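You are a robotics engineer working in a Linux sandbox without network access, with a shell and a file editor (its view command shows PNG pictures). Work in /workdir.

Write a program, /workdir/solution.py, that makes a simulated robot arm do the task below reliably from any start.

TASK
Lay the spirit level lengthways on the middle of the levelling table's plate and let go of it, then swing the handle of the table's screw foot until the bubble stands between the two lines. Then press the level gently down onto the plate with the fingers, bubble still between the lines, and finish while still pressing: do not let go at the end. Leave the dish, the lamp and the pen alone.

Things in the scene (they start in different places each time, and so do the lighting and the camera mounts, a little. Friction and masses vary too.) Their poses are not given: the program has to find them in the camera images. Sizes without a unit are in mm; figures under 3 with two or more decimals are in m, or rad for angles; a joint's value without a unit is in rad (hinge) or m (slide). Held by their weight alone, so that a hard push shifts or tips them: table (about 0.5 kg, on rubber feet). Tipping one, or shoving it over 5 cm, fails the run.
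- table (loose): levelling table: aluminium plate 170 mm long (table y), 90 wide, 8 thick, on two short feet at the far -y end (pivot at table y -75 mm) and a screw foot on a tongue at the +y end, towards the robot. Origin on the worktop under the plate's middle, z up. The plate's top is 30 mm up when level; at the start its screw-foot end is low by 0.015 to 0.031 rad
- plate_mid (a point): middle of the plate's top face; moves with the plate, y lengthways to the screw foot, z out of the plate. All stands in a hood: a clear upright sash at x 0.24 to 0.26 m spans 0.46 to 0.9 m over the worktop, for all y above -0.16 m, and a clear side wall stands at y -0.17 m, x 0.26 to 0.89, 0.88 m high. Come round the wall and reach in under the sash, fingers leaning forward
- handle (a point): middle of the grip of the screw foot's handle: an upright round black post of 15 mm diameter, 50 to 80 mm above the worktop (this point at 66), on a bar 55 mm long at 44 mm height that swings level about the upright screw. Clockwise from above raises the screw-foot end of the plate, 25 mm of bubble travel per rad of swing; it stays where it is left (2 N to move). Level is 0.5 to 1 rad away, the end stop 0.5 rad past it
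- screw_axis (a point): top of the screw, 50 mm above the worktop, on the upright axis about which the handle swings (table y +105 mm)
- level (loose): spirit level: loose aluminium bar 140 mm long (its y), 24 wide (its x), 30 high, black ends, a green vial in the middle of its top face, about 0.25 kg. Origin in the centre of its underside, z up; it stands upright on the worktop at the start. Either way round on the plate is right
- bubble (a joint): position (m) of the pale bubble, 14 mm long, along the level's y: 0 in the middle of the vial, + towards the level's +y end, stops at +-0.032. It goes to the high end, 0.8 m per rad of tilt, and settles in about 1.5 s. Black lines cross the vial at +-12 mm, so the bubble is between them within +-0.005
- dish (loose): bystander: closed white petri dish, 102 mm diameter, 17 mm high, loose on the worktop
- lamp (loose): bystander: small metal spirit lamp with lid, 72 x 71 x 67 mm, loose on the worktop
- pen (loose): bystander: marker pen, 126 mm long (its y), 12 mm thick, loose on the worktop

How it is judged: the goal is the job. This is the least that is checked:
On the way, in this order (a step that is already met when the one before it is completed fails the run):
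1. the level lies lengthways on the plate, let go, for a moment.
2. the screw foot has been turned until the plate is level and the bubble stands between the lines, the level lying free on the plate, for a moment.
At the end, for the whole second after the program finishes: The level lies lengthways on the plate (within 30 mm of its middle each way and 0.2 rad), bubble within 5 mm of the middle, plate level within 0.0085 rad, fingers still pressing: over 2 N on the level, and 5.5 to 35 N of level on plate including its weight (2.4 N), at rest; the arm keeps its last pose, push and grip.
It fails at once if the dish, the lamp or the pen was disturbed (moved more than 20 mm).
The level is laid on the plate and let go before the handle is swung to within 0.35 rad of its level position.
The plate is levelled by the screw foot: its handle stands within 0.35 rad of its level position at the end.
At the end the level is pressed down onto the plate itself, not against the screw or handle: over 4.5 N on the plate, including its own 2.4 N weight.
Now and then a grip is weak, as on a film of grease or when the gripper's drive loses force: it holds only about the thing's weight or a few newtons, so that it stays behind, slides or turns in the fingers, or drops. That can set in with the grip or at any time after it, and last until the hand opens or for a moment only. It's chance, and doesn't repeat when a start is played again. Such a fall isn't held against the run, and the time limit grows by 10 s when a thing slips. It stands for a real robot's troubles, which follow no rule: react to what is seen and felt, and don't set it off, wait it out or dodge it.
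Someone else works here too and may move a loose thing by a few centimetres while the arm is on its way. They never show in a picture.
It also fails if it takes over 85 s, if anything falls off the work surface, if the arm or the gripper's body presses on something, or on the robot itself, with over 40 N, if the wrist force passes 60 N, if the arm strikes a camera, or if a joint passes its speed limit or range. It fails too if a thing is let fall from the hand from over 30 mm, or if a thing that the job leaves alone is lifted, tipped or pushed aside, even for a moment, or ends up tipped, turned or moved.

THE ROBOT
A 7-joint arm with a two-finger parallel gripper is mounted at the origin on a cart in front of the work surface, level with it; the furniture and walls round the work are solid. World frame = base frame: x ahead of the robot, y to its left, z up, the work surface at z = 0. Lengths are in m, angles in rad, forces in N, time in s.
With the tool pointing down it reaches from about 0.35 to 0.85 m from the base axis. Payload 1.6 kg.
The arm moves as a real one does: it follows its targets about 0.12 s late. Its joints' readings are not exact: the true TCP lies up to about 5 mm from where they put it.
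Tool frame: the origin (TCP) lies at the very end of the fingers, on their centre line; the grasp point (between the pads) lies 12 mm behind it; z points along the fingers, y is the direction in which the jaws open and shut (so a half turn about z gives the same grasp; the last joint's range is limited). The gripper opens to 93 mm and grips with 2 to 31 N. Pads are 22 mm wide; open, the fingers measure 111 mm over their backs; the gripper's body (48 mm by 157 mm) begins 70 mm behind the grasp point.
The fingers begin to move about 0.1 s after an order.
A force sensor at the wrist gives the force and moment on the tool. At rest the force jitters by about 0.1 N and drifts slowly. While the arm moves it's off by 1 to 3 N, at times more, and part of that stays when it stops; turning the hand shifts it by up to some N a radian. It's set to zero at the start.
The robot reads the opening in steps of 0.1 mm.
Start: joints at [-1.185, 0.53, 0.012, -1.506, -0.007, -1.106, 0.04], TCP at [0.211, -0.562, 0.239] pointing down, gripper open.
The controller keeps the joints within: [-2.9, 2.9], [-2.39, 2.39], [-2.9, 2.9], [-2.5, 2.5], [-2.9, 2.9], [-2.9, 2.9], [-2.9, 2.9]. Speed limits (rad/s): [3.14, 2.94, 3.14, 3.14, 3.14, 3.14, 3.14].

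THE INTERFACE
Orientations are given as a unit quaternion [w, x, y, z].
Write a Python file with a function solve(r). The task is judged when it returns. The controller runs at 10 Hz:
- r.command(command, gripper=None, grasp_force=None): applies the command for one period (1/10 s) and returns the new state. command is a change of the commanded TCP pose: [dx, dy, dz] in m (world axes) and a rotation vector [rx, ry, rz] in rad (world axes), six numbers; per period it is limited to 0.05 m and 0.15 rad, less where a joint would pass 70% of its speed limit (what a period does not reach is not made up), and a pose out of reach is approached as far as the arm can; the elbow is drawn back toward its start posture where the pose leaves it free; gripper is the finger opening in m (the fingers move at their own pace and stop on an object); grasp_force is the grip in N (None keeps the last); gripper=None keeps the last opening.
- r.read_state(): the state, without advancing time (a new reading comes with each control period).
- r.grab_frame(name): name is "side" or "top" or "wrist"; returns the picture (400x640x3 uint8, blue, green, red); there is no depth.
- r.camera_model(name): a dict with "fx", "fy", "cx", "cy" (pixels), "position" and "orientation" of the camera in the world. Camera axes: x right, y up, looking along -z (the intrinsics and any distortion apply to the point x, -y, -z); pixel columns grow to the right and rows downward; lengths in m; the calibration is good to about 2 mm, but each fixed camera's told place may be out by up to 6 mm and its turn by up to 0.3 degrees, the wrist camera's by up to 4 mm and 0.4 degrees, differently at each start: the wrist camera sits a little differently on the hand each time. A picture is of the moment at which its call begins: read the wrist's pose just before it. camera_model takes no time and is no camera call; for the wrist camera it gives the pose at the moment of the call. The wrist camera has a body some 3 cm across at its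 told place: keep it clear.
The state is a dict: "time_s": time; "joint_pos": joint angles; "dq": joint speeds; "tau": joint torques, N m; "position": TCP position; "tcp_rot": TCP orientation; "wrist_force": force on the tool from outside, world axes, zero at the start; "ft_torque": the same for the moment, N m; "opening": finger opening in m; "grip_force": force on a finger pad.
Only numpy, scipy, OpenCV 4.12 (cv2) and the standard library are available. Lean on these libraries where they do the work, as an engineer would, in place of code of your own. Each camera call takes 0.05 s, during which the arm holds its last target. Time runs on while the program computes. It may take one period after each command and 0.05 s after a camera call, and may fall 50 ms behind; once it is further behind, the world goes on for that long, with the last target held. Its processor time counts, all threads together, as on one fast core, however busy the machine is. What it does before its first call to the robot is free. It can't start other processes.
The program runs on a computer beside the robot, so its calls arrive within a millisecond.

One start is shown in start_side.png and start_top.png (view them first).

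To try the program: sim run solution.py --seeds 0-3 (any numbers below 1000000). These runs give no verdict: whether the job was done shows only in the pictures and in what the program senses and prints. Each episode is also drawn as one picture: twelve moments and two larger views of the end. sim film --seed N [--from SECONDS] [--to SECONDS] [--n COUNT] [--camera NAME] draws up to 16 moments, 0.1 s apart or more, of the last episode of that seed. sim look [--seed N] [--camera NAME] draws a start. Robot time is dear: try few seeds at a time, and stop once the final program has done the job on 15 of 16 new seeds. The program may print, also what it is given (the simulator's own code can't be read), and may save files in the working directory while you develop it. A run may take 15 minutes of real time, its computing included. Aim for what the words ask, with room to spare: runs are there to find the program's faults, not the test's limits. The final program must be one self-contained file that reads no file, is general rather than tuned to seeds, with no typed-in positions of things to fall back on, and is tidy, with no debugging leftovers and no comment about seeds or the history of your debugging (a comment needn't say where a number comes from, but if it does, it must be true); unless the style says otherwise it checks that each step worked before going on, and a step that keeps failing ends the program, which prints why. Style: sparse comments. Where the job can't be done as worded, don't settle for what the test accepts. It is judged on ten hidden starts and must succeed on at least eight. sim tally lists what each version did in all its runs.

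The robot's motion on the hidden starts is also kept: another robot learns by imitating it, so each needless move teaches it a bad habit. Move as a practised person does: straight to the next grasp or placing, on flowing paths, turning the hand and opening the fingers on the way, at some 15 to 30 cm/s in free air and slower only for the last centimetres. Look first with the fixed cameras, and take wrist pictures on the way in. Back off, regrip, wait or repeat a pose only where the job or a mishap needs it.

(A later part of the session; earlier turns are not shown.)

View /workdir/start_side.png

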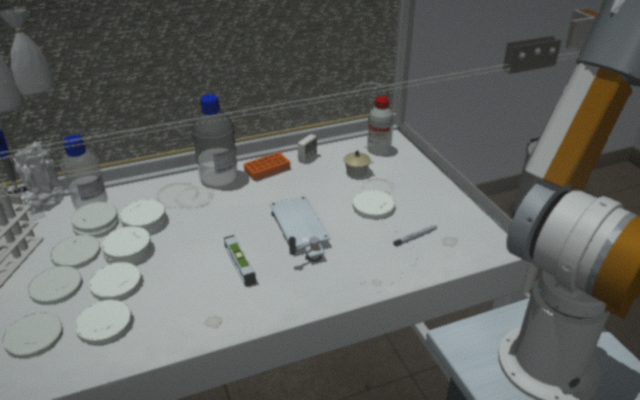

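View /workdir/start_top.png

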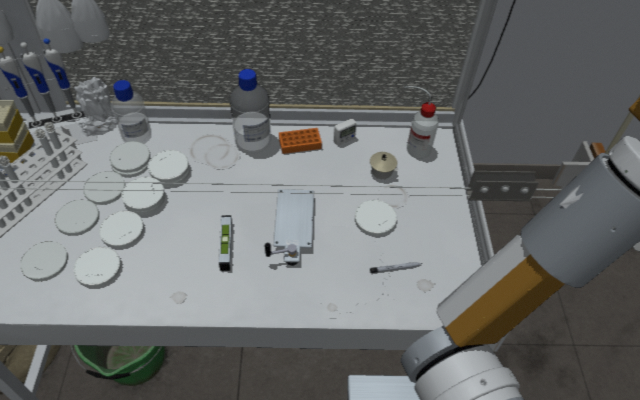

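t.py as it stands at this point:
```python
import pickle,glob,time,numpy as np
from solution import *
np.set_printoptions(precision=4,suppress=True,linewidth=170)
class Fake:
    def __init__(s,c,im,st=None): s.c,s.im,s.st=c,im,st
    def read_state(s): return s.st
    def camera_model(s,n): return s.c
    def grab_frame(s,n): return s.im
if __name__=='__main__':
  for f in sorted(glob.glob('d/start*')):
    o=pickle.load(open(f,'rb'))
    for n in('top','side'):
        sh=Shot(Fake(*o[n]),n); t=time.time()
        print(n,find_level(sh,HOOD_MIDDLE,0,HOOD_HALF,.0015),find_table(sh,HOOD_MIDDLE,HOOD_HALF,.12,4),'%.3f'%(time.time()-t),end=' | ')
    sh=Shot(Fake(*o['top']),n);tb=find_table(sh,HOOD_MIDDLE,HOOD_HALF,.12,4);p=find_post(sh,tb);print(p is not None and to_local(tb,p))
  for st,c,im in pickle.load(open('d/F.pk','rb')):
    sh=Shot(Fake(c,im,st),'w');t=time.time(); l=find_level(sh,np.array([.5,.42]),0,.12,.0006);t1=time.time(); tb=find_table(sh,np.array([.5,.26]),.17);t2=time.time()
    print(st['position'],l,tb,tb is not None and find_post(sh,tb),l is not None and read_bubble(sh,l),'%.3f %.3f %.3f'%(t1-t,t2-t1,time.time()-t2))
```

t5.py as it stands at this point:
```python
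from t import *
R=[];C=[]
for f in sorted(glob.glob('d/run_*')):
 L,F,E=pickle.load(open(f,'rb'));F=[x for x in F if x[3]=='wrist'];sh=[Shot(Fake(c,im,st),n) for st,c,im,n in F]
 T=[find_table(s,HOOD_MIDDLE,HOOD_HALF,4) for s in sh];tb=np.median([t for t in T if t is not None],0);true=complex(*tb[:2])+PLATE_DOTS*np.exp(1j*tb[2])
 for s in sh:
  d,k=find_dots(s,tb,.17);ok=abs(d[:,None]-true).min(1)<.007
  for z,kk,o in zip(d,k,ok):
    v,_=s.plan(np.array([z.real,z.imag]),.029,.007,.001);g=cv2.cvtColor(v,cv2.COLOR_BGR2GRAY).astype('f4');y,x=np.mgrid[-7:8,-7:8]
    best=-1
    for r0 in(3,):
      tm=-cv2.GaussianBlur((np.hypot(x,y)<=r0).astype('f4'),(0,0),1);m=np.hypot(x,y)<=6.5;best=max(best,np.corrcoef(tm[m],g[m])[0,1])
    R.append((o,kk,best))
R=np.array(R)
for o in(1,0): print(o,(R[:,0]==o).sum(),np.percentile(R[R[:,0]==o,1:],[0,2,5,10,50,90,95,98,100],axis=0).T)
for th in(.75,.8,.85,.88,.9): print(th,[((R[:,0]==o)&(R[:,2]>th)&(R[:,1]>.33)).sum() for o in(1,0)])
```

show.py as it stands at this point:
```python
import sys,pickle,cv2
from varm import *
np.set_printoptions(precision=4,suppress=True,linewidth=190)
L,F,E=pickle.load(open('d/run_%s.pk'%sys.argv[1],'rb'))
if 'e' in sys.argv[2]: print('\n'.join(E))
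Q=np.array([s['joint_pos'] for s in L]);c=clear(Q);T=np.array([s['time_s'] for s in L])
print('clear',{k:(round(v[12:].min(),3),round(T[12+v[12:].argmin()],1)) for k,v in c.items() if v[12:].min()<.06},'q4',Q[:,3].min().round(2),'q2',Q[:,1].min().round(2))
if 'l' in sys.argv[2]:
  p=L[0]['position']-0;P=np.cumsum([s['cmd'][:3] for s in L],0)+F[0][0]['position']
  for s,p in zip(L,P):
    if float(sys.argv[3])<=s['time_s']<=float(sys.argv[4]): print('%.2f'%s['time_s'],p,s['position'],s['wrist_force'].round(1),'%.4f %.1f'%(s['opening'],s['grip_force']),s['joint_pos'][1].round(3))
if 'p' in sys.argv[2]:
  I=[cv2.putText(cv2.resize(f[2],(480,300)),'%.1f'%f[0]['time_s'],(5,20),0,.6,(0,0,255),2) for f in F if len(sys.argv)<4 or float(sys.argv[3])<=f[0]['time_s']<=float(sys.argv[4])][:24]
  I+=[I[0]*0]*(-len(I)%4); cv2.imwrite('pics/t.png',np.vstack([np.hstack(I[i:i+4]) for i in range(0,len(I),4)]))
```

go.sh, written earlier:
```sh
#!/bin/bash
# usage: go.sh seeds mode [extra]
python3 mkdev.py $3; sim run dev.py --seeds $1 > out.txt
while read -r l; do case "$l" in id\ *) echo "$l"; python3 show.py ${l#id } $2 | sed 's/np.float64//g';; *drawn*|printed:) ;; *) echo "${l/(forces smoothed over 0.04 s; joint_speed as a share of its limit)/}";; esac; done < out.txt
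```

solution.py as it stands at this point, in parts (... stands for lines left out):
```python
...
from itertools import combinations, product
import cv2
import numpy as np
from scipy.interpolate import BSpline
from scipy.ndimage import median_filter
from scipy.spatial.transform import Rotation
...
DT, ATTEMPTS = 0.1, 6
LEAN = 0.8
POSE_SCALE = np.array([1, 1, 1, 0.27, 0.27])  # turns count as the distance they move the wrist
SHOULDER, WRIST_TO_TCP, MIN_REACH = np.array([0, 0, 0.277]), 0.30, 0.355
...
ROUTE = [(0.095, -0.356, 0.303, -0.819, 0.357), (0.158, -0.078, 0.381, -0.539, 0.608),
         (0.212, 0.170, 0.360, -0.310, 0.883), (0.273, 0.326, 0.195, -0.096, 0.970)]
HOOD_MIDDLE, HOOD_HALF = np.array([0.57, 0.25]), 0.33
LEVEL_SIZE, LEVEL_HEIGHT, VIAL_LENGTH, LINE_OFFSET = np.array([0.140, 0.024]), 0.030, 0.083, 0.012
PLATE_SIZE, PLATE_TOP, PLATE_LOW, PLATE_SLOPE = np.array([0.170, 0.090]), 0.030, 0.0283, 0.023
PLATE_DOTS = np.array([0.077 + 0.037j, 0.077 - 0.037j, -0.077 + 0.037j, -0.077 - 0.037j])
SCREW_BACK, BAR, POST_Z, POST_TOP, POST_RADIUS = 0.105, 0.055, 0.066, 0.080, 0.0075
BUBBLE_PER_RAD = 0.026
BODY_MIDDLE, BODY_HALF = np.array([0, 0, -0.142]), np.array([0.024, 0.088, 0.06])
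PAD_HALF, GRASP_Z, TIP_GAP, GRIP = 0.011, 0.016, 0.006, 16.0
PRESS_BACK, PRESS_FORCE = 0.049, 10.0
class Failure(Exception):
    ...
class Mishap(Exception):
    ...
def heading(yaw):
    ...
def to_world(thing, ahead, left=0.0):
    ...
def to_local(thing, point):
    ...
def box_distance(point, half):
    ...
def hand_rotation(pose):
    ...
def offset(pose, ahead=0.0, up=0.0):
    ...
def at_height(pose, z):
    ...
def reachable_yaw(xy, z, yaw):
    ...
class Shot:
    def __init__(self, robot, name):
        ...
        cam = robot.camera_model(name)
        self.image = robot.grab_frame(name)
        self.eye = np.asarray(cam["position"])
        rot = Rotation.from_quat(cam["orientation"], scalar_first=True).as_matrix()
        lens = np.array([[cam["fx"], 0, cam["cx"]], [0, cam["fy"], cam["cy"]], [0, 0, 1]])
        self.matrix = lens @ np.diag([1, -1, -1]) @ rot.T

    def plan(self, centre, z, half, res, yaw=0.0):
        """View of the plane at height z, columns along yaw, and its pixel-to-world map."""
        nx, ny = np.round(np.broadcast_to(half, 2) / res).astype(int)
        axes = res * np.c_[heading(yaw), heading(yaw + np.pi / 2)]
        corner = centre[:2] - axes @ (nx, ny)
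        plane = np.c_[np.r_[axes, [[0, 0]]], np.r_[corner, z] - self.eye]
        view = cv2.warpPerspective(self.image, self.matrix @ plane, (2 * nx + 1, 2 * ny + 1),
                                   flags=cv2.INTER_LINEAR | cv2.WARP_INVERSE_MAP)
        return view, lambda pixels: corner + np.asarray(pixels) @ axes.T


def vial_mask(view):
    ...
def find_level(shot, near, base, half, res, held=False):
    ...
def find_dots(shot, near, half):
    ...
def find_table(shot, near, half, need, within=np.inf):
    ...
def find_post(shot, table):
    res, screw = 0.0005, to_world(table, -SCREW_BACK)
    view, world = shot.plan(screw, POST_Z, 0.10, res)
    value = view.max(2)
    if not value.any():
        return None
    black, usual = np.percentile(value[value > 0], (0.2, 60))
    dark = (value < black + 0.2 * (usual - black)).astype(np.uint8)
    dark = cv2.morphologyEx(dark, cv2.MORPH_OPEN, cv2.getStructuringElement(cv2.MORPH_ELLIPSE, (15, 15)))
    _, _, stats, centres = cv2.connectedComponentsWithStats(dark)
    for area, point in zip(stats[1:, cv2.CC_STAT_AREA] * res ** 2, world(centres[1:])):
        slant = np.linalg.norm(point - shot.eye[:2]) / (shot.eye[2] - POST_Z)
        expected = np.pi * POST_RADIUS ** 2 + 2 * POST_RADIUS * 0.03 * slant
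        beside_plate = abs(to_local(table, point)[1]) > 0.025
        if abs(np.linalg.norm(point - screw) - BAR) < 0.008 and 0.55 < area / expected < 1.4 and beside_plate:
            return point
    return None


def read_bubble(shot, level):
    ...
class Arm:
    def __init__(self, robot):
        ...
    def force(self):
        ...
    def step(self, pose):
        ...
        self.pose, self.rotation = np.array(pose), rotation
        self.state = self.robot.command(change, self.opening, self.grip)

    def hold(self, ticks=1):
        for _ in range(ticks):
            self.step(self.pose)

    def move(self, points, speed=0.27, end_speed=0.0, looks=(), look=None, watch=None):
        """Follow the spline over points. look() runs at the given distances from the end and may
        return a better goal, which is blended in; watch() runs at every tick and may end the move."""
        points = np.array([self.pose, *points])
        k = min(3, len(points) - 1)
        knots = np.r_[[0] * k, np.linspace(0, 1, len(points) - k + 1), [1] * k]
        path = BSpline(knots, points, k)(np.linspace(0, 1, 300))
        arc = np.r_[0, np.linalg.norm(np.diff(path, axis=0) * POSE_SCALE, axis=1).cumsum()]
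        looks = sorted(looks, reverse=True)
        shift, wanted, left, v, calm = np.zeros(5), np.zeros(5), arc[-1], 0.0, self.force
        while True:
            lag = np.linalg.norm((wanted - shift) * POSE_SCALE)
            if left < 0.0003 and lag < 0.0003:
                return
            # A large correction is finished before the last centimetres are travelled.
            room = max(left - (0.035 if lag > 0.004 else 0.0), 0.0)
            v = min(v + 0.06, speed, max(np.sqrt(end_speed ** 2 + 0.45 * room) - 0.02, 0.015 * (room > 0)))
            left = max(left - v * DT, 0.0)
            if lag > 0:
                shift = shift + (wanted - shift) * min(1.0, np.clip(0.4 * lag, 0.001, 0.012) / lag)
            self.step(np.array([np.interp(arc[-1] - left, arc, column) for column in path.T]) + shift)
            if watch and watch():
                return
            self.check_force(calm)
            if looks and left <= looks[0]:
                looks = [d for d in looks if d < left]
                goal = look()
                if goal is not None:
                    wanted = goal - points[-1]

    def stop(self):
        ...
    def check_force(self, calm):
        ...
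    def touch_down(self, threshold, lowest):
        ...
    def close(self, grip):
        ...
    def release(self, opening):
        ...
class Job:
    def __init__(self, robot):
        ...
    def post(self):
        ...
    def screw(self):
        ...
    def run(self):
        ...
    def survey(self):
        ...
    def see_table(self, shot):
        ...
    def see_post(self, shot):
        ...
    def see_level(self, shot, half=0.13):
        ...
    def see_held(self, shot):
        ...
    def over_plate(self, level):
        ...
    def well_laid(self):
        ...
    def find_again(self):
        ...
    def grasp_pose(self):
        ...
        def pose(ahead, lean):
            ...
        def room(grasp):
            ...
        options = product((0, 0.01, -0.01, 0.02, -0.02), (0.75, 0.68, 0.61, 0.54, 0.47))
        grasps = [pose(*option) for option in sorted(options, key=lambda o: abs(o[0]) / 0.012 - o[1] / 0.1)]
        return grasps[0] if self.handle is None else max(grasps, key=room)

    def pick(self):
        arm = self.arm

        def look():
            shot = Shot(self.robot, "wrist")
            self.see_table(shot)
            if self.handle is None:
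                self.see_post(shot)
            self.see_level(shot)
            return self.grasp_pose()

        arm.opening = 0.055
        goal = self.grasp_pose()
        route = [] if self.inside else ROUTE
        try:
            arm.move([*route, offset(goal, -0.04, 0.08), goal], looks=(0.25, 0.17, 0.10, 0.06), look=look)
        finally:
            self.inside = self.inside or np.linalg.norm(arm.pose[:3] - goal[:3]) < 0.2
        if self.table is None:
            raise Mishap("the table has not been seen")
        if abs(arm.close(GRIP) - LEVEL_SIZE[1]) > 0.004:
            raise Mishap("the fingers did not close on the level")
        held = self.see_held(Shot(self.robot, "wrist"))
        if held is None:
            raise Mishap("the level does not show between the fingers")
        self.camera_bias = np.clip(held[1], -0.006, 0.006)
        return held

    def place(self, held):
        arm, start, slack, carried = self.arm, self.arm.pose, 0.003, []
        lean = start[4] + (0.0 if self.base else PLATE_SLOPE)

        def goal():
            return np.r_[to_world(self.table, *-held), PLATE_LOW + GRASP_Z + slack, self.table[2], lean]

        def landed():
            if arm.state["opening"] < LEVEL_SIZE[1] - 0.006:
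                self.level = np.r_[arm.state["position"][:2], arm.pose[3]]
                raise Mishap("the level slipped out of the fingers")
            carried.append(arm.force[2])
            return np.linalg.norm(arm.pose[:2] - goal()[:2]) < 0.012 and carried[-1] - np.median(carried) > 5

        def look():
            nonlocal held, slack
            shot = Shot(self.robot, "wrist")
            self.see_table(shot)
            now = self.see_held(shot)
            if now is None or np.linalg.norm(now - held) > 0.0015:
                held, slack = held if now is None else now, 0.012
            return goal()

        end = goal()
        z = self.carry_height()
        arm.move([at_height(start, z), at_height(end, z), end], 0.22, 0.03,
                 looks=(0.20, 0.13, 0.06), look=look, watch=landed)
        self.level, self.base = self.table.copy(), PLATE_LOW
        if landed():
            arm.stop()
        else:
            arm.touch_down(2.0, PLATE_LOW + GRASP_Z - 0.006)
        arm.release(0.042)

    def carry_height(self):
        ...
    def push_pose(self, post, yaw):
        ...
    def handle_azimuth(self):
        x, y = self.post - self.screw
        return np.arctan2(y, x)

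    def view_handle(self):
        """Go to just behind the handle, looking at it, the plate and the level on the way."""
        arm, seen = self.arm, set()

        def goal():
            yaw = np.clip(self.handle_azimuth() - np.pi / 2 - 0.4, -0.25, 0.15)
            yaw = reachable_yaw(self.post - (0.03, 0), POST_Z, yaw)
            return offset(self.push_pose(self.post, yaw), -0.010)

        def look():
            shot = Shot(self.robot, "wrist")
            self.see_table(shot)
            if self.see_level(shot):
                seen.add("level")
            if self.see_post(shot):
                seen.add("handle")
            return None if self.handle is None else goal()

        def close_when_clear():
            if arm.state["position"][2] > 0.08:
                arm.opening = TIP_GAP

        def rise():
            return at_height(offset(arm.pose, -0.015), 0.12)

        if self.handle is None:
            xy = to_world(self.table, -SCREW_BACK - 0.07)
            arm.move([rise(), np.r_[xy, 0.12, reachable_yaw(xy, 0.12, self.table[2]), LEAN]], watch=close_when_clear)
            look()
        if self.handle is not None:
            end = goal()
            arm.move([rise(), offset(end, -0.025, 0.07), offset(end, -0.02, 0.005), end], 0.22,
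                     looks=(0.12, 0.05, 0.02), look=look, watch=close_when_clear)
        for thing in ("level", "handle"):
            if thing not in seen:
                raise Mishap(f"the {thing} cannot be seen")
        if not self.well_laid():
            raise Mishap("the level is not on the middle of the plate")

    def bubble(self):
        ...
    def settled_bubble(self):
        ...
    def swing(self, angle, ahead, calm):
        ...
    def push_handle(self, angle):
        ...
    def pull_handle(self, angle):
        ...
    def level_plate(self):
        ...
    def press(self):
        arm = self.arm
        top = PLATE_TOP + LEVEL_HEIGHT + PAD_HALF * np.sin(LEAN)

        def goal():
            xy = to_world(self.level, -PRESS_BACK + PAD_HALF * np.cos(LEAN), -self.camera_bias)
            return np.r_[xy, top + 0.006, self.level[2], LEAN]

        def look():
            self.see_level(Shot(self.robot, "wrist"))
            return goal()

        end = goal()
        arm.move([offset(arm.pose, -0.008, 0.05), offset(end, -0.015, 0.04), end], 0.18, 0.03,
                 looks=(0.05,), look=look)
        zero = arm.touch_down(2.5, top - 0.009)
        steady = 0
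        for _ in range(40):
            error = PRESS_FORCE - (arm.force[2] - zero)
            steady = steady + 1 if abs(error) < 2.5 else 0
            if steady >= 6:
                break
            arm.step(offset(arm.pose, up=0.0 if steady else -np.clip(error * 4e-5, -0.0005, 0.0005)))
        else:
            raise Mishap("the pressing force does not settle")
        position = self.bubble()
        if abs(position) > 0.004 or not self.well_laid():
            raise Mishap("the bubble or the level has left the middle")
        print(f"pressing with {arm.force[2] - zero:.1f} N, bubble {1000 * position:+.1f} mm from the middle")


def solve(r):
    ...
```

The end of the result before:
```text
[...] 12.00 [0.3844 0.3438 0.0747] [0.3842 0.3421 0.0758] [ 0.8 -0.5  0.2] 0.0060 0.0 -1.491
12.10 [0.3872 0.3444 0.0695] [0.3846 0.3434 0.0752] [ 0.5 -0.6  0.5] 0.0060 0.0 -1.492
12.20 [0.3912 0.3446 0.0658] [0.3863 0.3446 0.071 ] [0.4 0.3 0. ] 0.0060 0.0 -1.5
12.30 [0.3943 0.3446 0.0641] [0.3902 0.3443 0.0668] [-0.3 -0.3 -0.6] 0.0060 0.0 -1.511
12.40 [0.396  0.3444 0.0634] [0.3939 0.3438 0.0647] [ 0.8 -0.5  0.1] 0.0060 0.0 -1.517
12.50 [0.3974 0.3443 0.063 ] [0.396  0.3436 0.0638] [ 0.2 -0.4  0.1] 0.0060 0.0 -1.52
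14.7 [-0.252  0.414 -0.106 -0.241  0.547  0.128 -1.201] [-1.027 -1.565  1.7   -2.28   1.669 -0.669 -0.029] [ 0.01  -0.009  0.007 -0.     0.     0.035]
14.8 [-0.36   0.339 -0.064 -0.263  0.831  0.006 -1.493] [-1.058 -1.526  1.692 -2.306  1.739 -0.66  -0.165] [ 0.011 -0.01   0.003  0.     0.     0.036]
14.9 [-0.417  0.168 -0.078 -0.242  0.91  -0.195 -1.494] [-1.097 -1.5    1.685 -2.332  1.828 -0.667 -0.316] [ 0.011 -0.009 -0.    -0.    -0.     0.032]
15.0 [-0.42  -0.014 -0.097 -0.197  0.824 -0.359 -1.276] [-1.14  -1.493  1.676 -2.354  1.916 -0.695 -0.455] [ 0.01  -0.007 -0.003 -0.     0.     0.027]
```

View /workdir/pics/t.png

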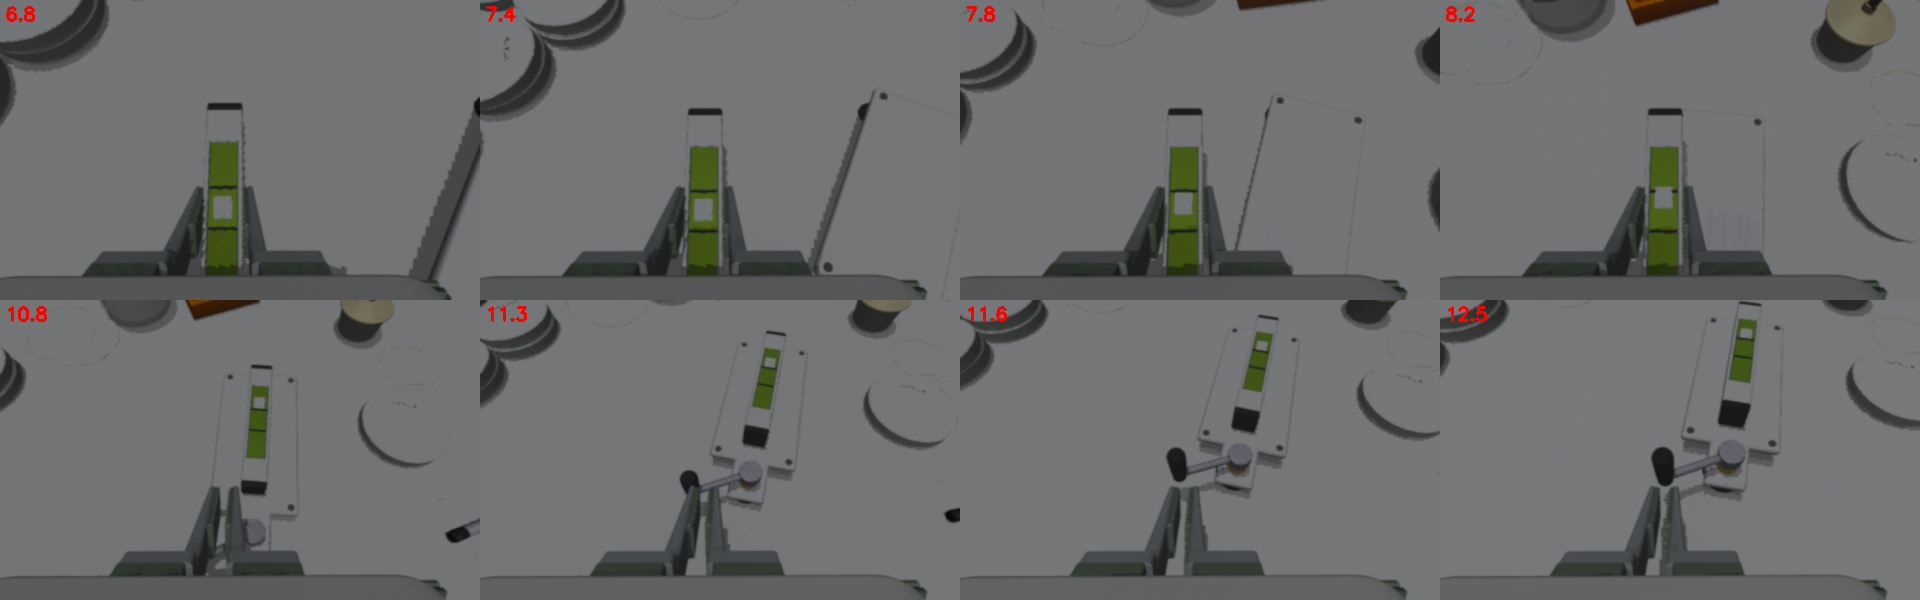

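```bash
cd /workdir; python3 - <<'E'
s=open('solution.py').read()
s=s.replace('''    def plan(self''','''    def clear_of_fingers(self, point):
        if self.name != "wrist":
            return True
        rotation = Rotation.from_quat(self.state["tcp_rot"], scalar_first=True)
        tip = self.state["position"] + rotation.apply([PAD_HALF, 0, 0])
        _, rows, depths = self.matrix @ (np.array([point, tip]) - self.eye).T
        return np.diff(rows / depths)[0] > 20

    def plan(self''')
s=s.replace('''        beside_plate = abs(to_local(table, point)[1]) > 0.025
        if abs(np.linalg.norm(point - screw) - BAR) < 0.008 and 0.55 < area / expected < 1.4 and beside_plate:
''','''        on_bar = abs(np.linalg.norm(point - screw) - BAR) < 0.008 and abs(to_local(table, point)[1]) > 0.025
        if on_bar and 0.55 < area / expected < 1.4 and shot.clear_of_fingers(np.r_[point, POST_Z]):
''')
s=s.replace('''        def goal():
            yaw = np.clip(self.handle_azimuth() - np.pi / 2 - 0.4, -0.25, 0.15)
            yaw = reachable_yaw(self.post - (0.03, 0), POST_Z, yaw)
            return offset(self.push_pose(self.post, yaw), -0.010)

        def look():
            shot''','''        def goal():
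            return offset(self.push_pose(self.post, yaw), -0.012)

        def look():
            shot''')
s=s.replace('''                seen.add("handle")
            return None if self.handle is None else goal()
''','''                seen.add("handle")
''')
s=s.replace('''            end = goal()
            arm.move([rise(), offset(end, -0.025, 0.07), offset(end, -0.02, 0.005), end], 0.22,
                     looks=(0.12, 0.05, 0.02), look=look, watch=close_when_clear)
''','''            yaw = np.clip(self.handle_azimuth() - np.pi / 2 - 0.4, -0.25, 0.15)
            yaw = reachable_yaw(self.post - (0.03, 0), POST_Z, yaw)
            end = goal()
            arm.move([rise(), offset(end, -0.025, 0.07), offset(end, -0.02, 0.005), end], 0.22,
                     looks=(0.10, 0.04, 0.015), look=look, goal=goal, watch=close_when_clear)
''')
s=s.replace('''look=None, watch=None):
        """Follow the spline over points. look() runs at the given distances from the end and may
        return a better goal, which is blended in; watch() runs at every tick and may end the move."""''','''look=None, goal=None, watch=None):
        """Follow the spline over points. At the given distances from the end, look() is run and the
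        new goal() blended in; watch() is run at every tick and may end the move."""''')
s=s.replace('''                goal = look()
                if goal is not None:
                    wanted = goal - points[-1]
''','''                look()
                wanted = goal() - points[-1]
''')
s=s.replace("0.035 if lag > 0.004 else","0.035 if lag > 0.006 else")
s=s.replace("            self.see_level(shot)\n            return self.grasp_pose()\n","            self.see_level(shot)\n")
s=s.replace('''        goal = self.grasp_pose()
''','''        end = self.grasp_pose()
''').replace("offset(goal, -0.04, 0.08), goal], looks=(0.25, 0.17, 0.10, 0.06), look=look)","offset(end, -0.04, 0.08), end],\n                     looks=(0.25, 0.17, 0.10, 0.06), look=look, goal=self.grasp_pose)").replace("- goal[:3]) < 0.2","- end[:3]) < 0.2")
s=s.replace("else now, 0.012\n            return goal()\n","else now, 0.012\n").replace("look=look, watch=landed","look=look, goal=goal, watch=landed")
s=s.replace('''        def look():
            self.see_level(Shot(self.robot, "wrist"))
            return goal()

''','').replace("looks=(0.05,), look=look)",'looks=(0.05,), look=lambda: self.see_level(Shot(self.robot, "wrist")), goal=goal)')
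open('solution.py','w').write(s)
E
cat > t5.py <<'E'
from t import *
for f in sorted(glob.glob('d/run_*')):
 L,F,E=pickle.load(open(f,'rb'));F=[x for x in F if x[3]=='wrist'];o=''
 for st,c,im,n in F[:20]:
  s=Shot(Fake(c,im,st),n);tb=find_table(s,HOOD_MIDDLE,HOOD_HALF,3);p=None if tb is None else find_post(s,tb)
  if p is not None: o+=' %.1f%s'%(st['time_s'],(to_local(tb,p)*1000).round(0).astype(int))
 print(o)
E
python3 t5.py; ./go.sh 3,5-9 e | grep -v -e see_held -e ' close '
```

```text
 4.5[-137   47] 11.6[-136   47] 12.5[-136   47] 15.1[-85  52] 15.4[-87  52] 15.8[-87  52] 18.2[-93  53] 18.6[-93  53]
 10.9[-125   53] 11.5[-125   53]
 11.2[-141   44] 12.0[-140   44]
 10.8[-130   50] 11.3[-130   50]
 10.8[-136   46] 11.6[-136   46]
seed 3: ran (18.6 s)
peaks : {'wrist_N': 11.83, 'joint_speed': 0.41}; upsets: ['level was moved 25 mm at 4.3 s']
id 27226005
0.0-0.1 survey ->  [0.4849 0.436  0.2588] [ 0.4685  0.2485 -0.0832] [-0.1244  0.0524]
0.1-6.8 pick -> [-0.0038  0.0005] [0.4741 0.4616 0.254 ] [ 0.4705  0.2498 -0.0929] [-0.1244  0.0524]
8.8-9.2 touch_down -> -2.9473 
6.8-9.4 place ->  [ 0.4705  0.2498 -0.0929] [ 0.4705  0.2498 -0.0929] [-0.1244  0.0524]
9.4-11.5 view_handle ->  [ 0.475   0.2489 -0.0977] [ 0.4734  0.2512 -0.0893] [-0.1253  0.0533]
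11.5-11.6 bubble -> 0.0153 [ 0.4751  0.2486 -0.0945] [ 0.4734  0.2512 -0.0879] [-0.125   0.0535]
11.6-13.9 push_handle ->  [ 0.4751  0.2486 -0.0945] [ 0.4734  0.2512 -0.0879] [-0.092  0.056]
13.9-14.0 bubble -> -0.0011 [ 0.4759  0.2481 -0.0907] [ 0.4734  0.2507 -0.0835] [-0.092  0.056]
14.3-14.3 bubble -> -0.0022 [ 0.4759  0.2481 -0.0916] [ 0.4734  0.2507 -0.0886] [-0.092  0.056]
14.7-14.7 bubble -> -0.0022 [ 0.4759  0.2481 -0.0918] [ 0.4734  0.2507 -0.0886] [-0.092  0.056]
16.1-16.6 touch_down -> -0.5091 
17.2-17.3 bubble -> -0.0017 [ 0.4732  0.249  -0.0907] [ 0.4734  0.2507 -0.0886] [-0.092  0.056]
14.7-17.3 press ->  [ 0.4732  0.249  -0.0907] [ 0.4734  0.2507 -0.0886] [-0.092  0.056]
clear {'wrist': ((0.058), (10.2)), 's_hand': ((0.056), (3.0)), 'body': ((0.046), (1.4)), 's_body': ((0.046), (3.4)), 'cam': ((0.046), (4.0)), 's_fing': ((0.047), (3.0))} q4 -2.46 q2 -2.02
pressing with 10.9 N, bubble -1.7 mm from the middle
seed 5: ran (21.3 s)
peaks : {'wrist_N': 11.16, 'joint_speed': 0.26}
id 29717309
0.0-0.1 survey ->  [0.477  0.4328 0.0233] [ 0.5207  0.2778 -0.1846] [-0.1232  0.0514]
0.1-6.8 pick -> [-0.015  -0.0006] [0.4871 0.4356 0.0123] [ 0.531   0.2765 -0.1955] [-0.1232  0.0514]
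8.9-9.2 touch_down -> -2.5464 
6.8-9.4 place ->  [ 0.531   0.277  -0.1969] [ 0.531   0.277  -0.1969] [-0.1232  0.0514]
9.4-11.6 view_handle ->  [ 0.5364  0.2761 -0.2054] [ 0.5353  0.2775 -0.1888] [-0.1244  0.0535]
11.6-11.7 bubble -> 0.0149 [ 0.5365  0.2759 -0.206 ] [ 0.5355  0.2772 -0.1905] [-0.1248  0.0534]
11.7-13.8 push_handle ->  [ 0.5365  0.2759 -0.206 ] [ 0.5355  0.2772 -0.1905] [-0.0925  0.0563]
13.8-13.9 bubble -> -0.0014 [ 0.537   0.2758 -0.2007] [ 0.535   0.2775 -0.1857] [-0.0886  0.0529]
14.2-14.2 bubble -> -0.0024 [ 0.5371  0.2758 -0.2002] [ 0.535   0.2777 -0.1881] [-0.0895  0.0524]
14.6-14.6 bubble -> -0.0025 [ 0.5371  0.276  -0.2   ] [ 0.5353  0.2777 -0.1847] [-0.0896  0.0527]
14.6-17.0 pull_handle ->  [ 0.5371  0.276  -0.2   ] [ 0.5353  0.2777 -0.1847] [-0.0948  0.0541]
17.0-17.1 bubble -> -0.0005 [ 0.5354  0.2772 -0.1942] [ 0.5335  0.279  -0.1824] [-0.0948  0.0541]
17.4-17.4 bubble -> -0.0005 [ 0.5354  0.2773 -0.1936] [ 0.5335  0.279  -0.1793] [-0.0925  0.0536]
18.6-19.2 touch_down -> -0.5479 
19.9-20.0 bubble -> -0.0004 [ 0.5347  0.2791 -0.1908] [ 0.5335  0.279  -0.1793] [-0.0925  0.0536]
17.4-20.0 press ->  [ 0.5347  0.2791 -0.1908] [ 0.5335  0.279  -0.1793] [-0.0925  0.0536]
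clear {'fore': ((-0.007), (8.0)), 'wrist': ((0.029), (5.0)), 'hand': ((0.045), (5.0)), 's_hand': ((0.056), (3.0)), 'body': ((0.046), (1.4)), 's_body': ((0.046), (3.4)), 'cam': ((0.044), (4.0)), 's_fing': ((0.047), (3.0))} q4 -2.42 q2 -1.95
pressing with 10.6 N, bubble -0.4 mm from the middle
seed 6: ran (25.4 s)
peaks : {'wrist_N': 10.01, 'joint_speed': 0.26}
id 28939303
0.0-0.1 survey ->  [0.502  0.4477 0.2386] [ 0.505   0.2575 -0.1418] [-0.145   0.0411]
0.1-6.8 pick -> [-0.004  -0.0007] [0.5023 0.4465 0.2337] [ 0.506   0.2535 -0.1634] [-0.145   0.0411]
8.8-9.2 touch_down -> -2.2134 
6.8-9.4 place ->  [ 0.506   0.2535 -0.1634] [ 0.506   0.2535 -0.1634] [-0.145   0.0411]
9.4-11.6 view_handle ->  [ 0.5109  0.2518 -0.1651] [ 0.5092  0.255  -0.1568] [-0.147   0.0411]
11.6-11.7 bubble -> 0.0275 [ 0.5109  0.2517 -0.1651] [ 0.509   0.255  -0.1575] [-0.1467  0.041 ]
11.7-14.9 push_handle ->  [ 0.5109  0.2517 -0.1651] [ 0.509   0.255  -0.1575] [-0.0887  0.0603]
14.9-15.0 bubble -> 0.0104 [ 0.5324  0.2435 -0.2402] [ 0.53    0.2472 -0.2326] [-0.0887  0.0603]
15.3-15.3 bubble -> 0.0102 [ 0.5324  0.2435 -0.2405] [ 0.53    0.2475 -0.2326] [-0.0887  0.0603]
15.3-17.4 push_handle ->  [ 0.5324  0.2435 -0.2405] [ 0.53    0.2475 -0.2326] [-0.0678  0.0484]
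17.4-17.4 bubble -> -0.0094 [ 0.5342  0.2432 -0.2496] [ 0.5316  0.2465 -0.238 ] [-0.0678  0.0484]
17.7-17.8 bubble -> -0.0103 [ 0.5343  0.2432 -0.2494] [ 0.5313  0.2466 -0.238 ] [-0.0678  0.0484]
18.1-18.1 bubble -> -0.0105 [ 0.5345  0.2431 -0.2494] [ 0.5319  0.2466 -0.238 ] [-0.0678  0.0484]
18.1-21.1 pull_handle ->  [ 0.5345  0.2431 -0.2494] [ 0.5319  0.2466 -0.238 ] [-0.0901  0.0578]
21.1-21.1 bubble -> 0.0013 [ 0.5336  0.2452 -0.263 ] [ 0.5306  0.2496 -0.2529] [-0.0901  0.0578]
21.4-21.5 bubble -> 0.0012 [ 0.5337  0.2452 -0.2621] [ 0.5309  0.2496 -0.2529] [-0.0901  0.0578]
22.8-23.4 touch_down -> -0.2362 
24.1-24.1 bubble -> 0.0007 [ 0.5323  0.2483 -0.2612] [ 0.5309  0.2496 -0.2529] [-0.0901  0.0578]
21.5-24.1 press ->  [ 0.5323  0.2483 -0.2612] [ 0.5309  0.2496 -0.2529] [-0.0901  0.0578]
clear {'fore': ((0.02), (22.8)), 'wrist': ((0.057), (10.2)), 's_hand': ((0.056), (3.0)), 'body': ((0.046), (1.4)), 's_body': ((0.046), (3.4)), 'cam': ((0.045), (4.0)), 's_fing': ((0.047), (3.0))} q4 -2.44 q2 -2.01
pressing with 9.5 N, bubble +0.7 mm from the middle
seed 7: ran (18.4 s)
peaks : {'wrist_N': 9.67, 'joint_speed': 0.26}
id 27246231
0.0-0.1 survey ->  [0.5225 0.4227 0.2881] [ 0.5135  0.2868 -0.192 ] [-0.1301  0.0501]
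0.1-6.8 pick -> [-0.0045  0.0016] [0.5217 0.4214 0.2744] [ 0.5142  0.2836 -0.2115] [-0.1301  0.0501]
8.7-8.9 touch_down -> -2.6426 
6.8-9.2 place ->  [ 0.5142  0.2836 -0.2115] [ 0.5142  0.2836 -0.2115] [-0.1301  0.0501]
9.2-11.2 view_handle ->  [ 0.5186  0.2821 -0.2132] [ 0.5163  0.2852 -0.2021] [-0.13    0.0515]
11.2-11.2 bubble -> 0.0182 [ 0.5187  0.2819 -0.2154] [ 0.5168  0.2852 -0.2048] [-0.1306  0.0511]
11.2-13.8 push_handle ->  [ 0.5187  0.2819 -0.2154] [ 0.5168  0.2852 -0.2048] [-0.0915  0.0567]
13.8-13.9 bubble -> -0.0015 [ 0.52    0.2813 -0.2111] [ 0.5163  0.2852 -0.1964] [-0.0915  0.0567]
14.2-14.2 bubble -> -0.0025 [ 0.5201  0.2814 -0.2103] [ 0.5168  0.2852 -0.1964] [-0.0915  0.0567]
14.6-14.6 bubble -> -0.0023 [ 0.5201  0.2815 -0.209 ] [ 0.5168  0.2852 -0.1974] [-0.0891  0.0532]
15.8-16.4 touch_down -> 0.0816 
17.1-17.1 bubble -> -0.0019 [ 0.5201  0.283  -0.203 ] [ 0.5168  0.2852 -0.1974] [-0.0891  0.0532]
14.6-17.1 press ->  [ 0.5201  0.283  -0.203 ] [ 0.5168  0.2852 -0.1974] [-0.0891  0.0532]
clear {'fore': ((0.047), (15.8)), 's_hand': ((0.056), (3.0)), 'body': ((0.046), (1.4)), 's_body': ((0.046), (3.4)), 'cam': ((0.044), (4.0)), 's_fing': ((0.047), (3.0))} q4 -2.42 q2 -2.0
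pressing with 8.7 N, bubble -1.9 mm from the middle
seed 8: ran (19.3 s)
peaks : {'wrist_N': 8.53, 'joint_speed': 0.55}; upsets: ['level was moved 16 mm at 4.8 s']
id 29830143
0.0-0.1 survey ->  [0.4815 0.4343 0.0263] [ 0.486   0.2862 -0.0155] [-0.1422  0.0428]
0.1-6.8 pick -> [-0.0046  0.0018] [0.4923 0.453  0.0303] [ 0.4886  0.2901 -0.0526] [-0.1422  0.0428]
8.6-9.1 touch_down -> -2.1612 
6.8-9.2 place ->  [ 0.4886  0.2901 -0.0526] [ 0.4886  0.2901 -0.0526] [-0.1422  0.0428]
9.2-11.4 view_handle ->  [ 0.4915  0.2882 -0.0631] [ 0.4906  0.2894 -0.0302] [-0.1432  0.0429]
11.4-11.4 bubble -> 0.025 [ 0.4917  0.2882 -0.0637] [ 0.4909  0.2894 -0.0312] [-0.1432  0.0429]
11.4-14.6 push_handle ->  [ 0.4917  0.2882 -0.0637] [ 0.4909  0.2894 -0.0312] [-0.0908  0.0597]
14.6-14.6 bubble -> 0.0014 [ 0.4971  0.2891 -0.0855] [ 0.4946  0.2906 -0.0544] [-0.0908  0.0597]
14.9-14.9 bubble -> 0.0008 [ 0.4973  0.2891 -0.0867] [ 0.4951  0.2906 -0.0507] [-0.0908  0.0597]
15.2-15.3 bubble -> 0.0008 [ 0.4973  0.2892 -0.0849] [ 0.4949  0.2909 -0.0544] [-0.0908  0.0597]
16.6-17.2 touch_down -> 0.406 
17.9-18.0 bubble -> 0.001 [ 0.4957  0.2892 -0.0831] [ 0.4949  0.2909 -0.0544] [-0.0908  0.0597]
15.3-18.0 press ->  [ 0.4957  0.2892 -0.0831] [ 0.4949  0.2909 -0.0544] [-0.0908  0.0597]
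clear {'wrist': ((0.055), (10.0)), 's_hand': ((0.056), (3.0)), 'body': ((0.046), (1.4)), 's_body': ((0.046), (3.4)), 'cam': ((0.046), (4.0)), 's_fing': ((0.047), (3.0))} q4 -2.45 q2 -2.02
pressing with 7.9 N, bubble +1.0 mm from the middle
seed 9: ran (22.2 s)
peaks : {'wrist_N': 8.24, 'joint_speed': 0.58}; upsets: ['level was moved 22 mm at 4.9 s']
id 29957172
0.0-0.1 survey ->  [0.531  0.4548 0.    ] [ 0.5375  0.255  -0.0258] [-0.1401  0.0447]
0.1-6.9 pick -> [-0.005  -0.0012] [0.5076 0.443  0.    ] [ 0.5343  0.2498 -0.0455] [-0.1401  0.0447]
8.8-9.2 touch_down -> -2.6717 
6.9-9.4 place ->  [ 0.5343  0.2498 -0.0455] [ 0.5343  0.2498 -0.0455] [-0.1401  0.0447]
9.4-11.6 view_handle ->  [ 0.5402  0.2481 -0.0512] [ 0.538   0.251  -0.0297] [-0.1422  0.0461]
11.6-11.7 bubble -> 0.0237 [ 0.5404  0.2482 -0.0526] [ 0.5394  0.2508 -0.0189] [-0.1431  0.0479]
11.7-14.7 push_handle ->  [ 0.5404  0.2482 -0.0526] [ 0.5394  0.2508 -0.0189] [-0.0905  0.0598]
14.7-14.7 bubble -> -0.003 [ 0.5415  0.2477 -0.0476] [ 0.5382  0.2503 -0.031 ] [-0.0905  0.0598]
15.0-15.1 bubble -> -0.0036 [ 0.5417  0.2477 -0.0487] [ 0.539   0.2502 -0.0361] [-0.0897  0.0527]
15.3-15.4 bubble -> -0.0034 [ 0.5417  0.2477 -0.0485] [ 0.5387  0.2507 -0.031 ] [-0.0891  0.0526]
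15.4-17.8 pull_handle ->  [ 0.5417  0.2477 -0.0485] [ 0.5387  0.2507 -0.031 ] [-0.096   0.0541]
17.8-17.9 bubble -> -0.0004 [ 0.5419  0.2479 -0.05  ] [ 0.5377  0.2509 -0.0351] [-0.0948  0.0544]
18.1-18.2 bubble -> -0.0002 [ 0.542   0.2479 -0.05  ] [ 0.5382  0.2512 -0.0327] [-0.095   0.0543]
19.6-20.1 touch_down -> -0.2525 
20.9-20.9 bubble -> -0.0001 [ 0.5385  0.2491 -0.0482] [ 0.5382  0.2512 -0.0327] [-0.095   0.0543]
18.2-20.9 press ->  [ 0.5385  0.2491 -0.0482] [ 0.5382  0.2512 -0.0327] [-0.095   0.0543]
clear {'wrist': ((0.049), (10.4)), 's_hand': ((0.056), (3.0)), 'body': ((0.046), (1.4)), 's_body': ((0.046), (3.4)), 'cam': ((0.044), (4.0)), 's_fing': ((0.047), (3.0))} q4 -2.43 q2 -2.0
pressing with 7.9 N, bubble -0.1 mm from the middle
6 run
```

```bash
cd /workdir; python3 show.py 28939303 lp 11.5 15.1 | cut -c1-110;  python3 show.py 29830143 l 11.4 14.6| cut -c1-110; python3 - <<'E'
import pickle,numpy as np
from scipy.spatial.transform import Rotation as R
for i in('28939303','29830143','29957172','27226005'):
  L=pickle.load(open('d/run_%s.pk'%i,'rb'))[0]
  print([round(R.from_quat(s['tcp_rot'],scalar_first=True).as_euler('ZYX')[0].item(),2) for s in L if 11.5<s['time_s']<15][::5])
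E
```

View /workdir/pics/t.png

```text
clear {'fore': (np.float64(0.02), np.float64(22.8)), 'wrist': (np.float64(0.057), np.float64(10.2)), 's_hand':
11.50 [0.3428 0.3211 0.0633] [0.341  0.3208 0.0647] [-0.5 -0.1 -0.1] 0.0060 0.0 -1.723
11.60 [0.344 0.321 0.063] [0.3428 0.3207 0.0639] [-0.7 -0.3 -0.2] 0.0060 0.0 -1.725
11.75 [0.349  0.3207 0.063 ] [0.3446 0.3207 0.0633] [-0.4 -0.2  0.3] 0.0060 0.0 -1.726
11.85 [0.352  0.3204 0.063 ] [0.3479 0.3205 0.0628] [ 0.2 -0.1  0.2] 0.0060 0.0 -1.726
11.95 [0.354  0.3203 0.063 ] [0.3515 0.32   0.0629] [-0.5 -0.7 -0.4] 0.0060 0.0 -1.726
12.05 [0.356  0.3202 0.063 ] [0.3539 0.3198 0.0631] [-0.9 -0.  -0. ] 0.0060 0.0 -1.726
12.15 [0.358 0.32  0.063] [0.3559 0.3197 0.0631] [-0.5 -0.2 -0.1] 0.0060 0.0 -1.726
12.25 [0.36   0.3199 0.063 ] [0.3578 0.3197 0.0631] [-0.5 -0.7 -0.2] 0.0060 0.0 -1.726
12.35 [0.362  0.3197 0.063 ] [0.3596 0.3196 0.063 ] [-4.2  0.   2.1] 0.0060 1.8 -1.726
12.45 [0.3621 0.3229 0.063 ] [0.3612 0.3202 0.063 ] [-4.3  0.9  0.6] 0.0060 1.9 -1.726
12.55 [0.3657 0.3256 0.063 ] [0.3627 0.3218 0.0633] [-2.4 -1.1 -0.8] 0.0060 1.0 -1.724
12.65 [0.3697 0.3277 0.063 ] [0.3652 0.3249 0.0632] [-3.4 -1.   0.4] 0.0060 1.3 -1.722
12.75 [0.3738 0.3295 0.063 ] [0.3689 0.3277 0.0632] [-4.9  0.1  0.3] 0.0060 1.6 -1.72
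12.85 [0.3778 0.3311 0.063 ] [0.3731 0.3298 0.0632] [-5.3  0.9  0.4] 0.0060 1.6 -1.718
12.95 [0.3818 0.3325 0.063 ] [0.3773 0.3312 0.0632] [-4.   0.7  1. ] 0.0060 1.6 -1.717
13.05 [0.3858 0.3335 0.063 ] [0.3814 0.3323 0.0632] [-3.3  0.8 -0.2] 0.0060 1.5 -1.716
13.15 [0.3897 0.3342 0.063 ] [0.3854 0.3333 0.0632] [-3.5  2.1  0.5] 0.0060 1.5 -1.715
13.25 [0.3934 0.3348 0.063 ] [0.3893 0.334  0.0632] [-4.4  1.1 -0.2] 0.0059 1.5 -1.713
13.35 [0.397 0.335 0.063] [0.3931 0.3346 0.0632] [-4.2  1.   0.6] 0.0059 1.5 -1.71
13.45 [0.4004 0.335  0.063 ] [0.3967 0.3349 0.0632] [-4.2  1.5  0.2] 0.0059 1.5 -1.707
13.55 [0.4036 0.3348 0.063 ] [0.4001 0.3349 0.0632] [-4.3  2.1  0.3] 0.0059 1.5 -1.704
13.65 [0.4065 0.3346 0.063 ] [0.4032 0.3347 0.0632] [-3.7  1.9  0.2] 0.0059 1.5 -1.7
13.75 [0.4091 0.3343 0.063 ] [0.4062 0.3345 0.0632] [-3.1  2.1  0.8] 0.0059 1.5 -1.695
13.85 [0.4115 0.334  0.063 ] [0.4089 0.3342 0.0632] [-3.2  2.   0.7] 0.0059 1.5 -1.69
13.95 [0.4136 0.3336 0.063 ] [0.4113 0.3338 0.0632] [-3.9  2.3  0.3] 0.0059 1.4 -1.685
14.05 [0.4154 0.3332 0.063 ] [0.4134 0.3335 0.0632] [-3.5  2.4  0.2] 0.0059 1.4 -1.679
14.15 [0.4168 0.3329 0.063 ] [0.4151 0.3331 0.0632] [-3.4  2.6  0.8] 0.0059 1.4 -1.673
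14.25 [0.418  0.3327 0.063 ] [0.4166 0.3327 0.0631] [-3.3  2.1  0. ] 0.0059 1.4 -1.667
14.35 [0.4188 0.3324 0.063 ] [0.4178 0.3322 0.0631] [-3.2  1.7  0.1] 0.0059 1.3 -1.661
14.45 [0.4192 0.3322 0.063 ] [0.4186 0.3317 0.0631] [-3.6  2.2 -0.3] 0.0060 1.3 -1.654
14.55 [0.4194 0.3321 0.063 ] [0.4191 0.3317 0.0632] [-3.5  1.5 -0.2] 0.0060 1.3 -1.647
14.65 [0.4194 0.3321 0.063 ] [0.4193 0.3317 0.0632] [-3.5  1.5 -0.1] 0.0060 1.3 -1.64
14.75 [0.4163 0.3329 0.063 ] [0.4193 0.3316 0.0632] [-2.3  1.  -0.4] 0.0060 0.8 -1.633
14.85 [0.4148 0.3333 0.063 ] [0.418  0.332  0.0635] [-0.8 -0.1  0. ] 0.0060 0.0 -1.627
14.95 [0.4136 0.3336 0.063 ] [0.4159 0.3326 0.0634] [-0.7 -0.4 -0.3] 0.0060 0.0 -1.622
15.10 [0.4136 0.3336 0.063 ] [0.4139 0.3333 0.0633] [-0.3  0.1 -0.1] 0.0060 0.0 -1.614
clear {'wrist': (np.float64(0.055), np.float64(10.0)), 's_hand': (np.float64(0.056), np.float64(3.0)), 'body':
11.40 [0.3222 0.335  0.063 ] [0.3212 0.3345 0.0638] [ 0.9  0.3 -0.2] 0.0060 0.0 -1.741
11.55 [0.3272 0.335  0.063 ] [0.3228 0.3347 0.0633] [0.4 0.1 0.1] 0.0060 0.0 -1.742
11.65 [0.3305 0.3351 0.063 ] [0.3262 0.3348 0.0628] [ 0.9  0.3 -0.4] 0.0060 0.0 -1.742
11.75 [0.3325 0.335  0.063 ] [0.3299 0.3346 0.0629] [0.8 0.4 0.5] 0.0060 0.0 -1.742
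11.85 [0.3345 0.335  0.063 ] [0.3324 0.3345 0.0631] [0.6 0.3 0.4] 0.0060 0.0 -1.742
11.95 [0.3365 0.335  0.063 ] [0.3344 0.3345 0.0631] [0.9 0.  0.2] 0.0060 0.0 -1.742
12.05 [0.3385 0.335  0.063 ] [0.3363 0.3346 0.0631] [ 0.9 -0.  -0.4] 0.0060 0.0 -1.742
12.15 [0.3405 0.335  0.063 ] [0.338  0.3346 0.063 ] [-4.1  1.3  2.1] 0.0060 2.0 -1.742
12.25 [0.3401 0.3383 0.063 ] [0.3396 0.3354 0.0631] [-2.9  0.5  0.8] 0.0060 1.9 -1.741
12.35 [0.3436 0.3412 0.063 ] [0.341  0.3368 0.0633] [-2.   0.3  0.5] 0.0060 1.1 -1.739
12.45 [0.3472 0.3437 0.063 ] [0.3432 0.34   0.0633] [-1.3 -1.4  1.1] 0.0060 1.0 -1.736
12.55 [0.3511 0.3456 0.063 ] [0.3464 0.3431 0.0633] [-2.4  0.   0.2] 0.0060 1.4 -1.734
12.65 [0.3549 0.3474 0.063 ] [0.3502 0.3456 0.0632] [-3.7  0.6  1.4] 0.0060 1.6 -1.732
12.75 [0.3587 0.349  0.063 ] [0.354  0.3479 0.0632] [-3.3  1.4  1.3] 0.0060 1.6 -1.732
12.85 [0.3624 0.3503 0.063 ] [0.3578 0.3497 0.0632] [-3.1  1.1  1.2] 0.0059 1.5 -1.731
12.95 [0.366  0.3513 0.063 ] [0.3615 0.3512 0.0632] [-3.   2.1  0.9] 0.0059 1.5 -1.73
13.05 [0.3695 0.3521 0.063 ] [0.3652 0.3524 0.0632] [-2.9  1.5  0.5] 0.0059 1.5 -1.728
13.15 [0.3728 0.3527 0.063 ] [0.3687 0.3533 0.0632] [-2.5  2.7  1. ] 0.0059 1.5 -1.726
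13.25 [0.3758 0.3531 0.063 ] [0.3721 0.3534 0.0631] [-2.9  2.8  0.2] 0.0059 1.5 -1.723
13.35 [0.3787 0.3534 0.063 ] [0.3753 0.3532 0.0631] [-2.7  1.9 -0. ] 0.0059 1.4 -1.719
13.45 [0.3812 0.3535 0.063 ] [0.3783 0.353  0.0631] [-2.6  1.6  0.5] 0.0060 1.3 -1.715
13.55 [0.3835 0.3534 0.063 ] [0.3809 0.353  0.0631] [-1.8  1.5 -0. ] 0.0060 1.2 -1.71
13.65 [0.3854 0.3532 0.063 ] [0.3832 0.353  0.0632] [-2.4  2.2  0.1] 0.0060 1.2 -1.704
13.75 [0.387  0.3531 0.063 ] [0.3851 0.3529 0.0632] [-2.7  2.1  0.1] 0.0059 1.2 -1.697
13.85 [0.3882 0.3531 0.063 ] [0.3867 0.3528 0.0632] [-2.2  1.8  0.5] 0.0059 1.1 -1.69
13.95 [0.3891 0.353  0.063 ] [0.388  0.3527 0.0632] [-2.3  2.2 -0.2] 0.0059 1.1 -1.683
14.05 [0.3897 0.353  0.063 ] [0.389  0.3526 0.0632] [-2.5  1.9 -0.4] 0.0059 1.1 -1.674
14.15 [0.3899 0.3531 0.063 ] [0.3896 0.3526 0.0632] [-2.4  1.5 -0.3] 0.0059 1.2 -1.666
14.25 [0.3899 0.3531 0.063 ] [0.3898 0.3526 0.0632] [-2.1  1.6 -0.4] 0.0060 1.2 -1.657
14.35 [0.3868 0.3539 0.063 ] [0.3898 0.3525 0.0633] [-0.9  1.2 -0.2] 0.0059 0.6 -1.648
14.45 [0.3853 0.3542 0.063 ] [0.3884 0.3532 0.0635] [0.9 0.3 0.5] 0.0060 0.0 -1.641
14.55 [0.3841 0.3545 0.063 ] [0.3863 0.3539 0.0634] [0.1 0.6 0.3] 0.0060 0.0 -1.634
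[-0.07, -0.07, -0.09, -0.15, -0.2, -0.24, -0.25]
[-0.01, -0.01, -0.06, -0.15, -0.21, -0.25, -0.25]
[-0.11, -0.11, -0.13, -0.19, -0.23, -0.25, -0.25]
[-0.14, -0.14, -0.18, -0.23, -0.25, -0.25, -0.25]
```

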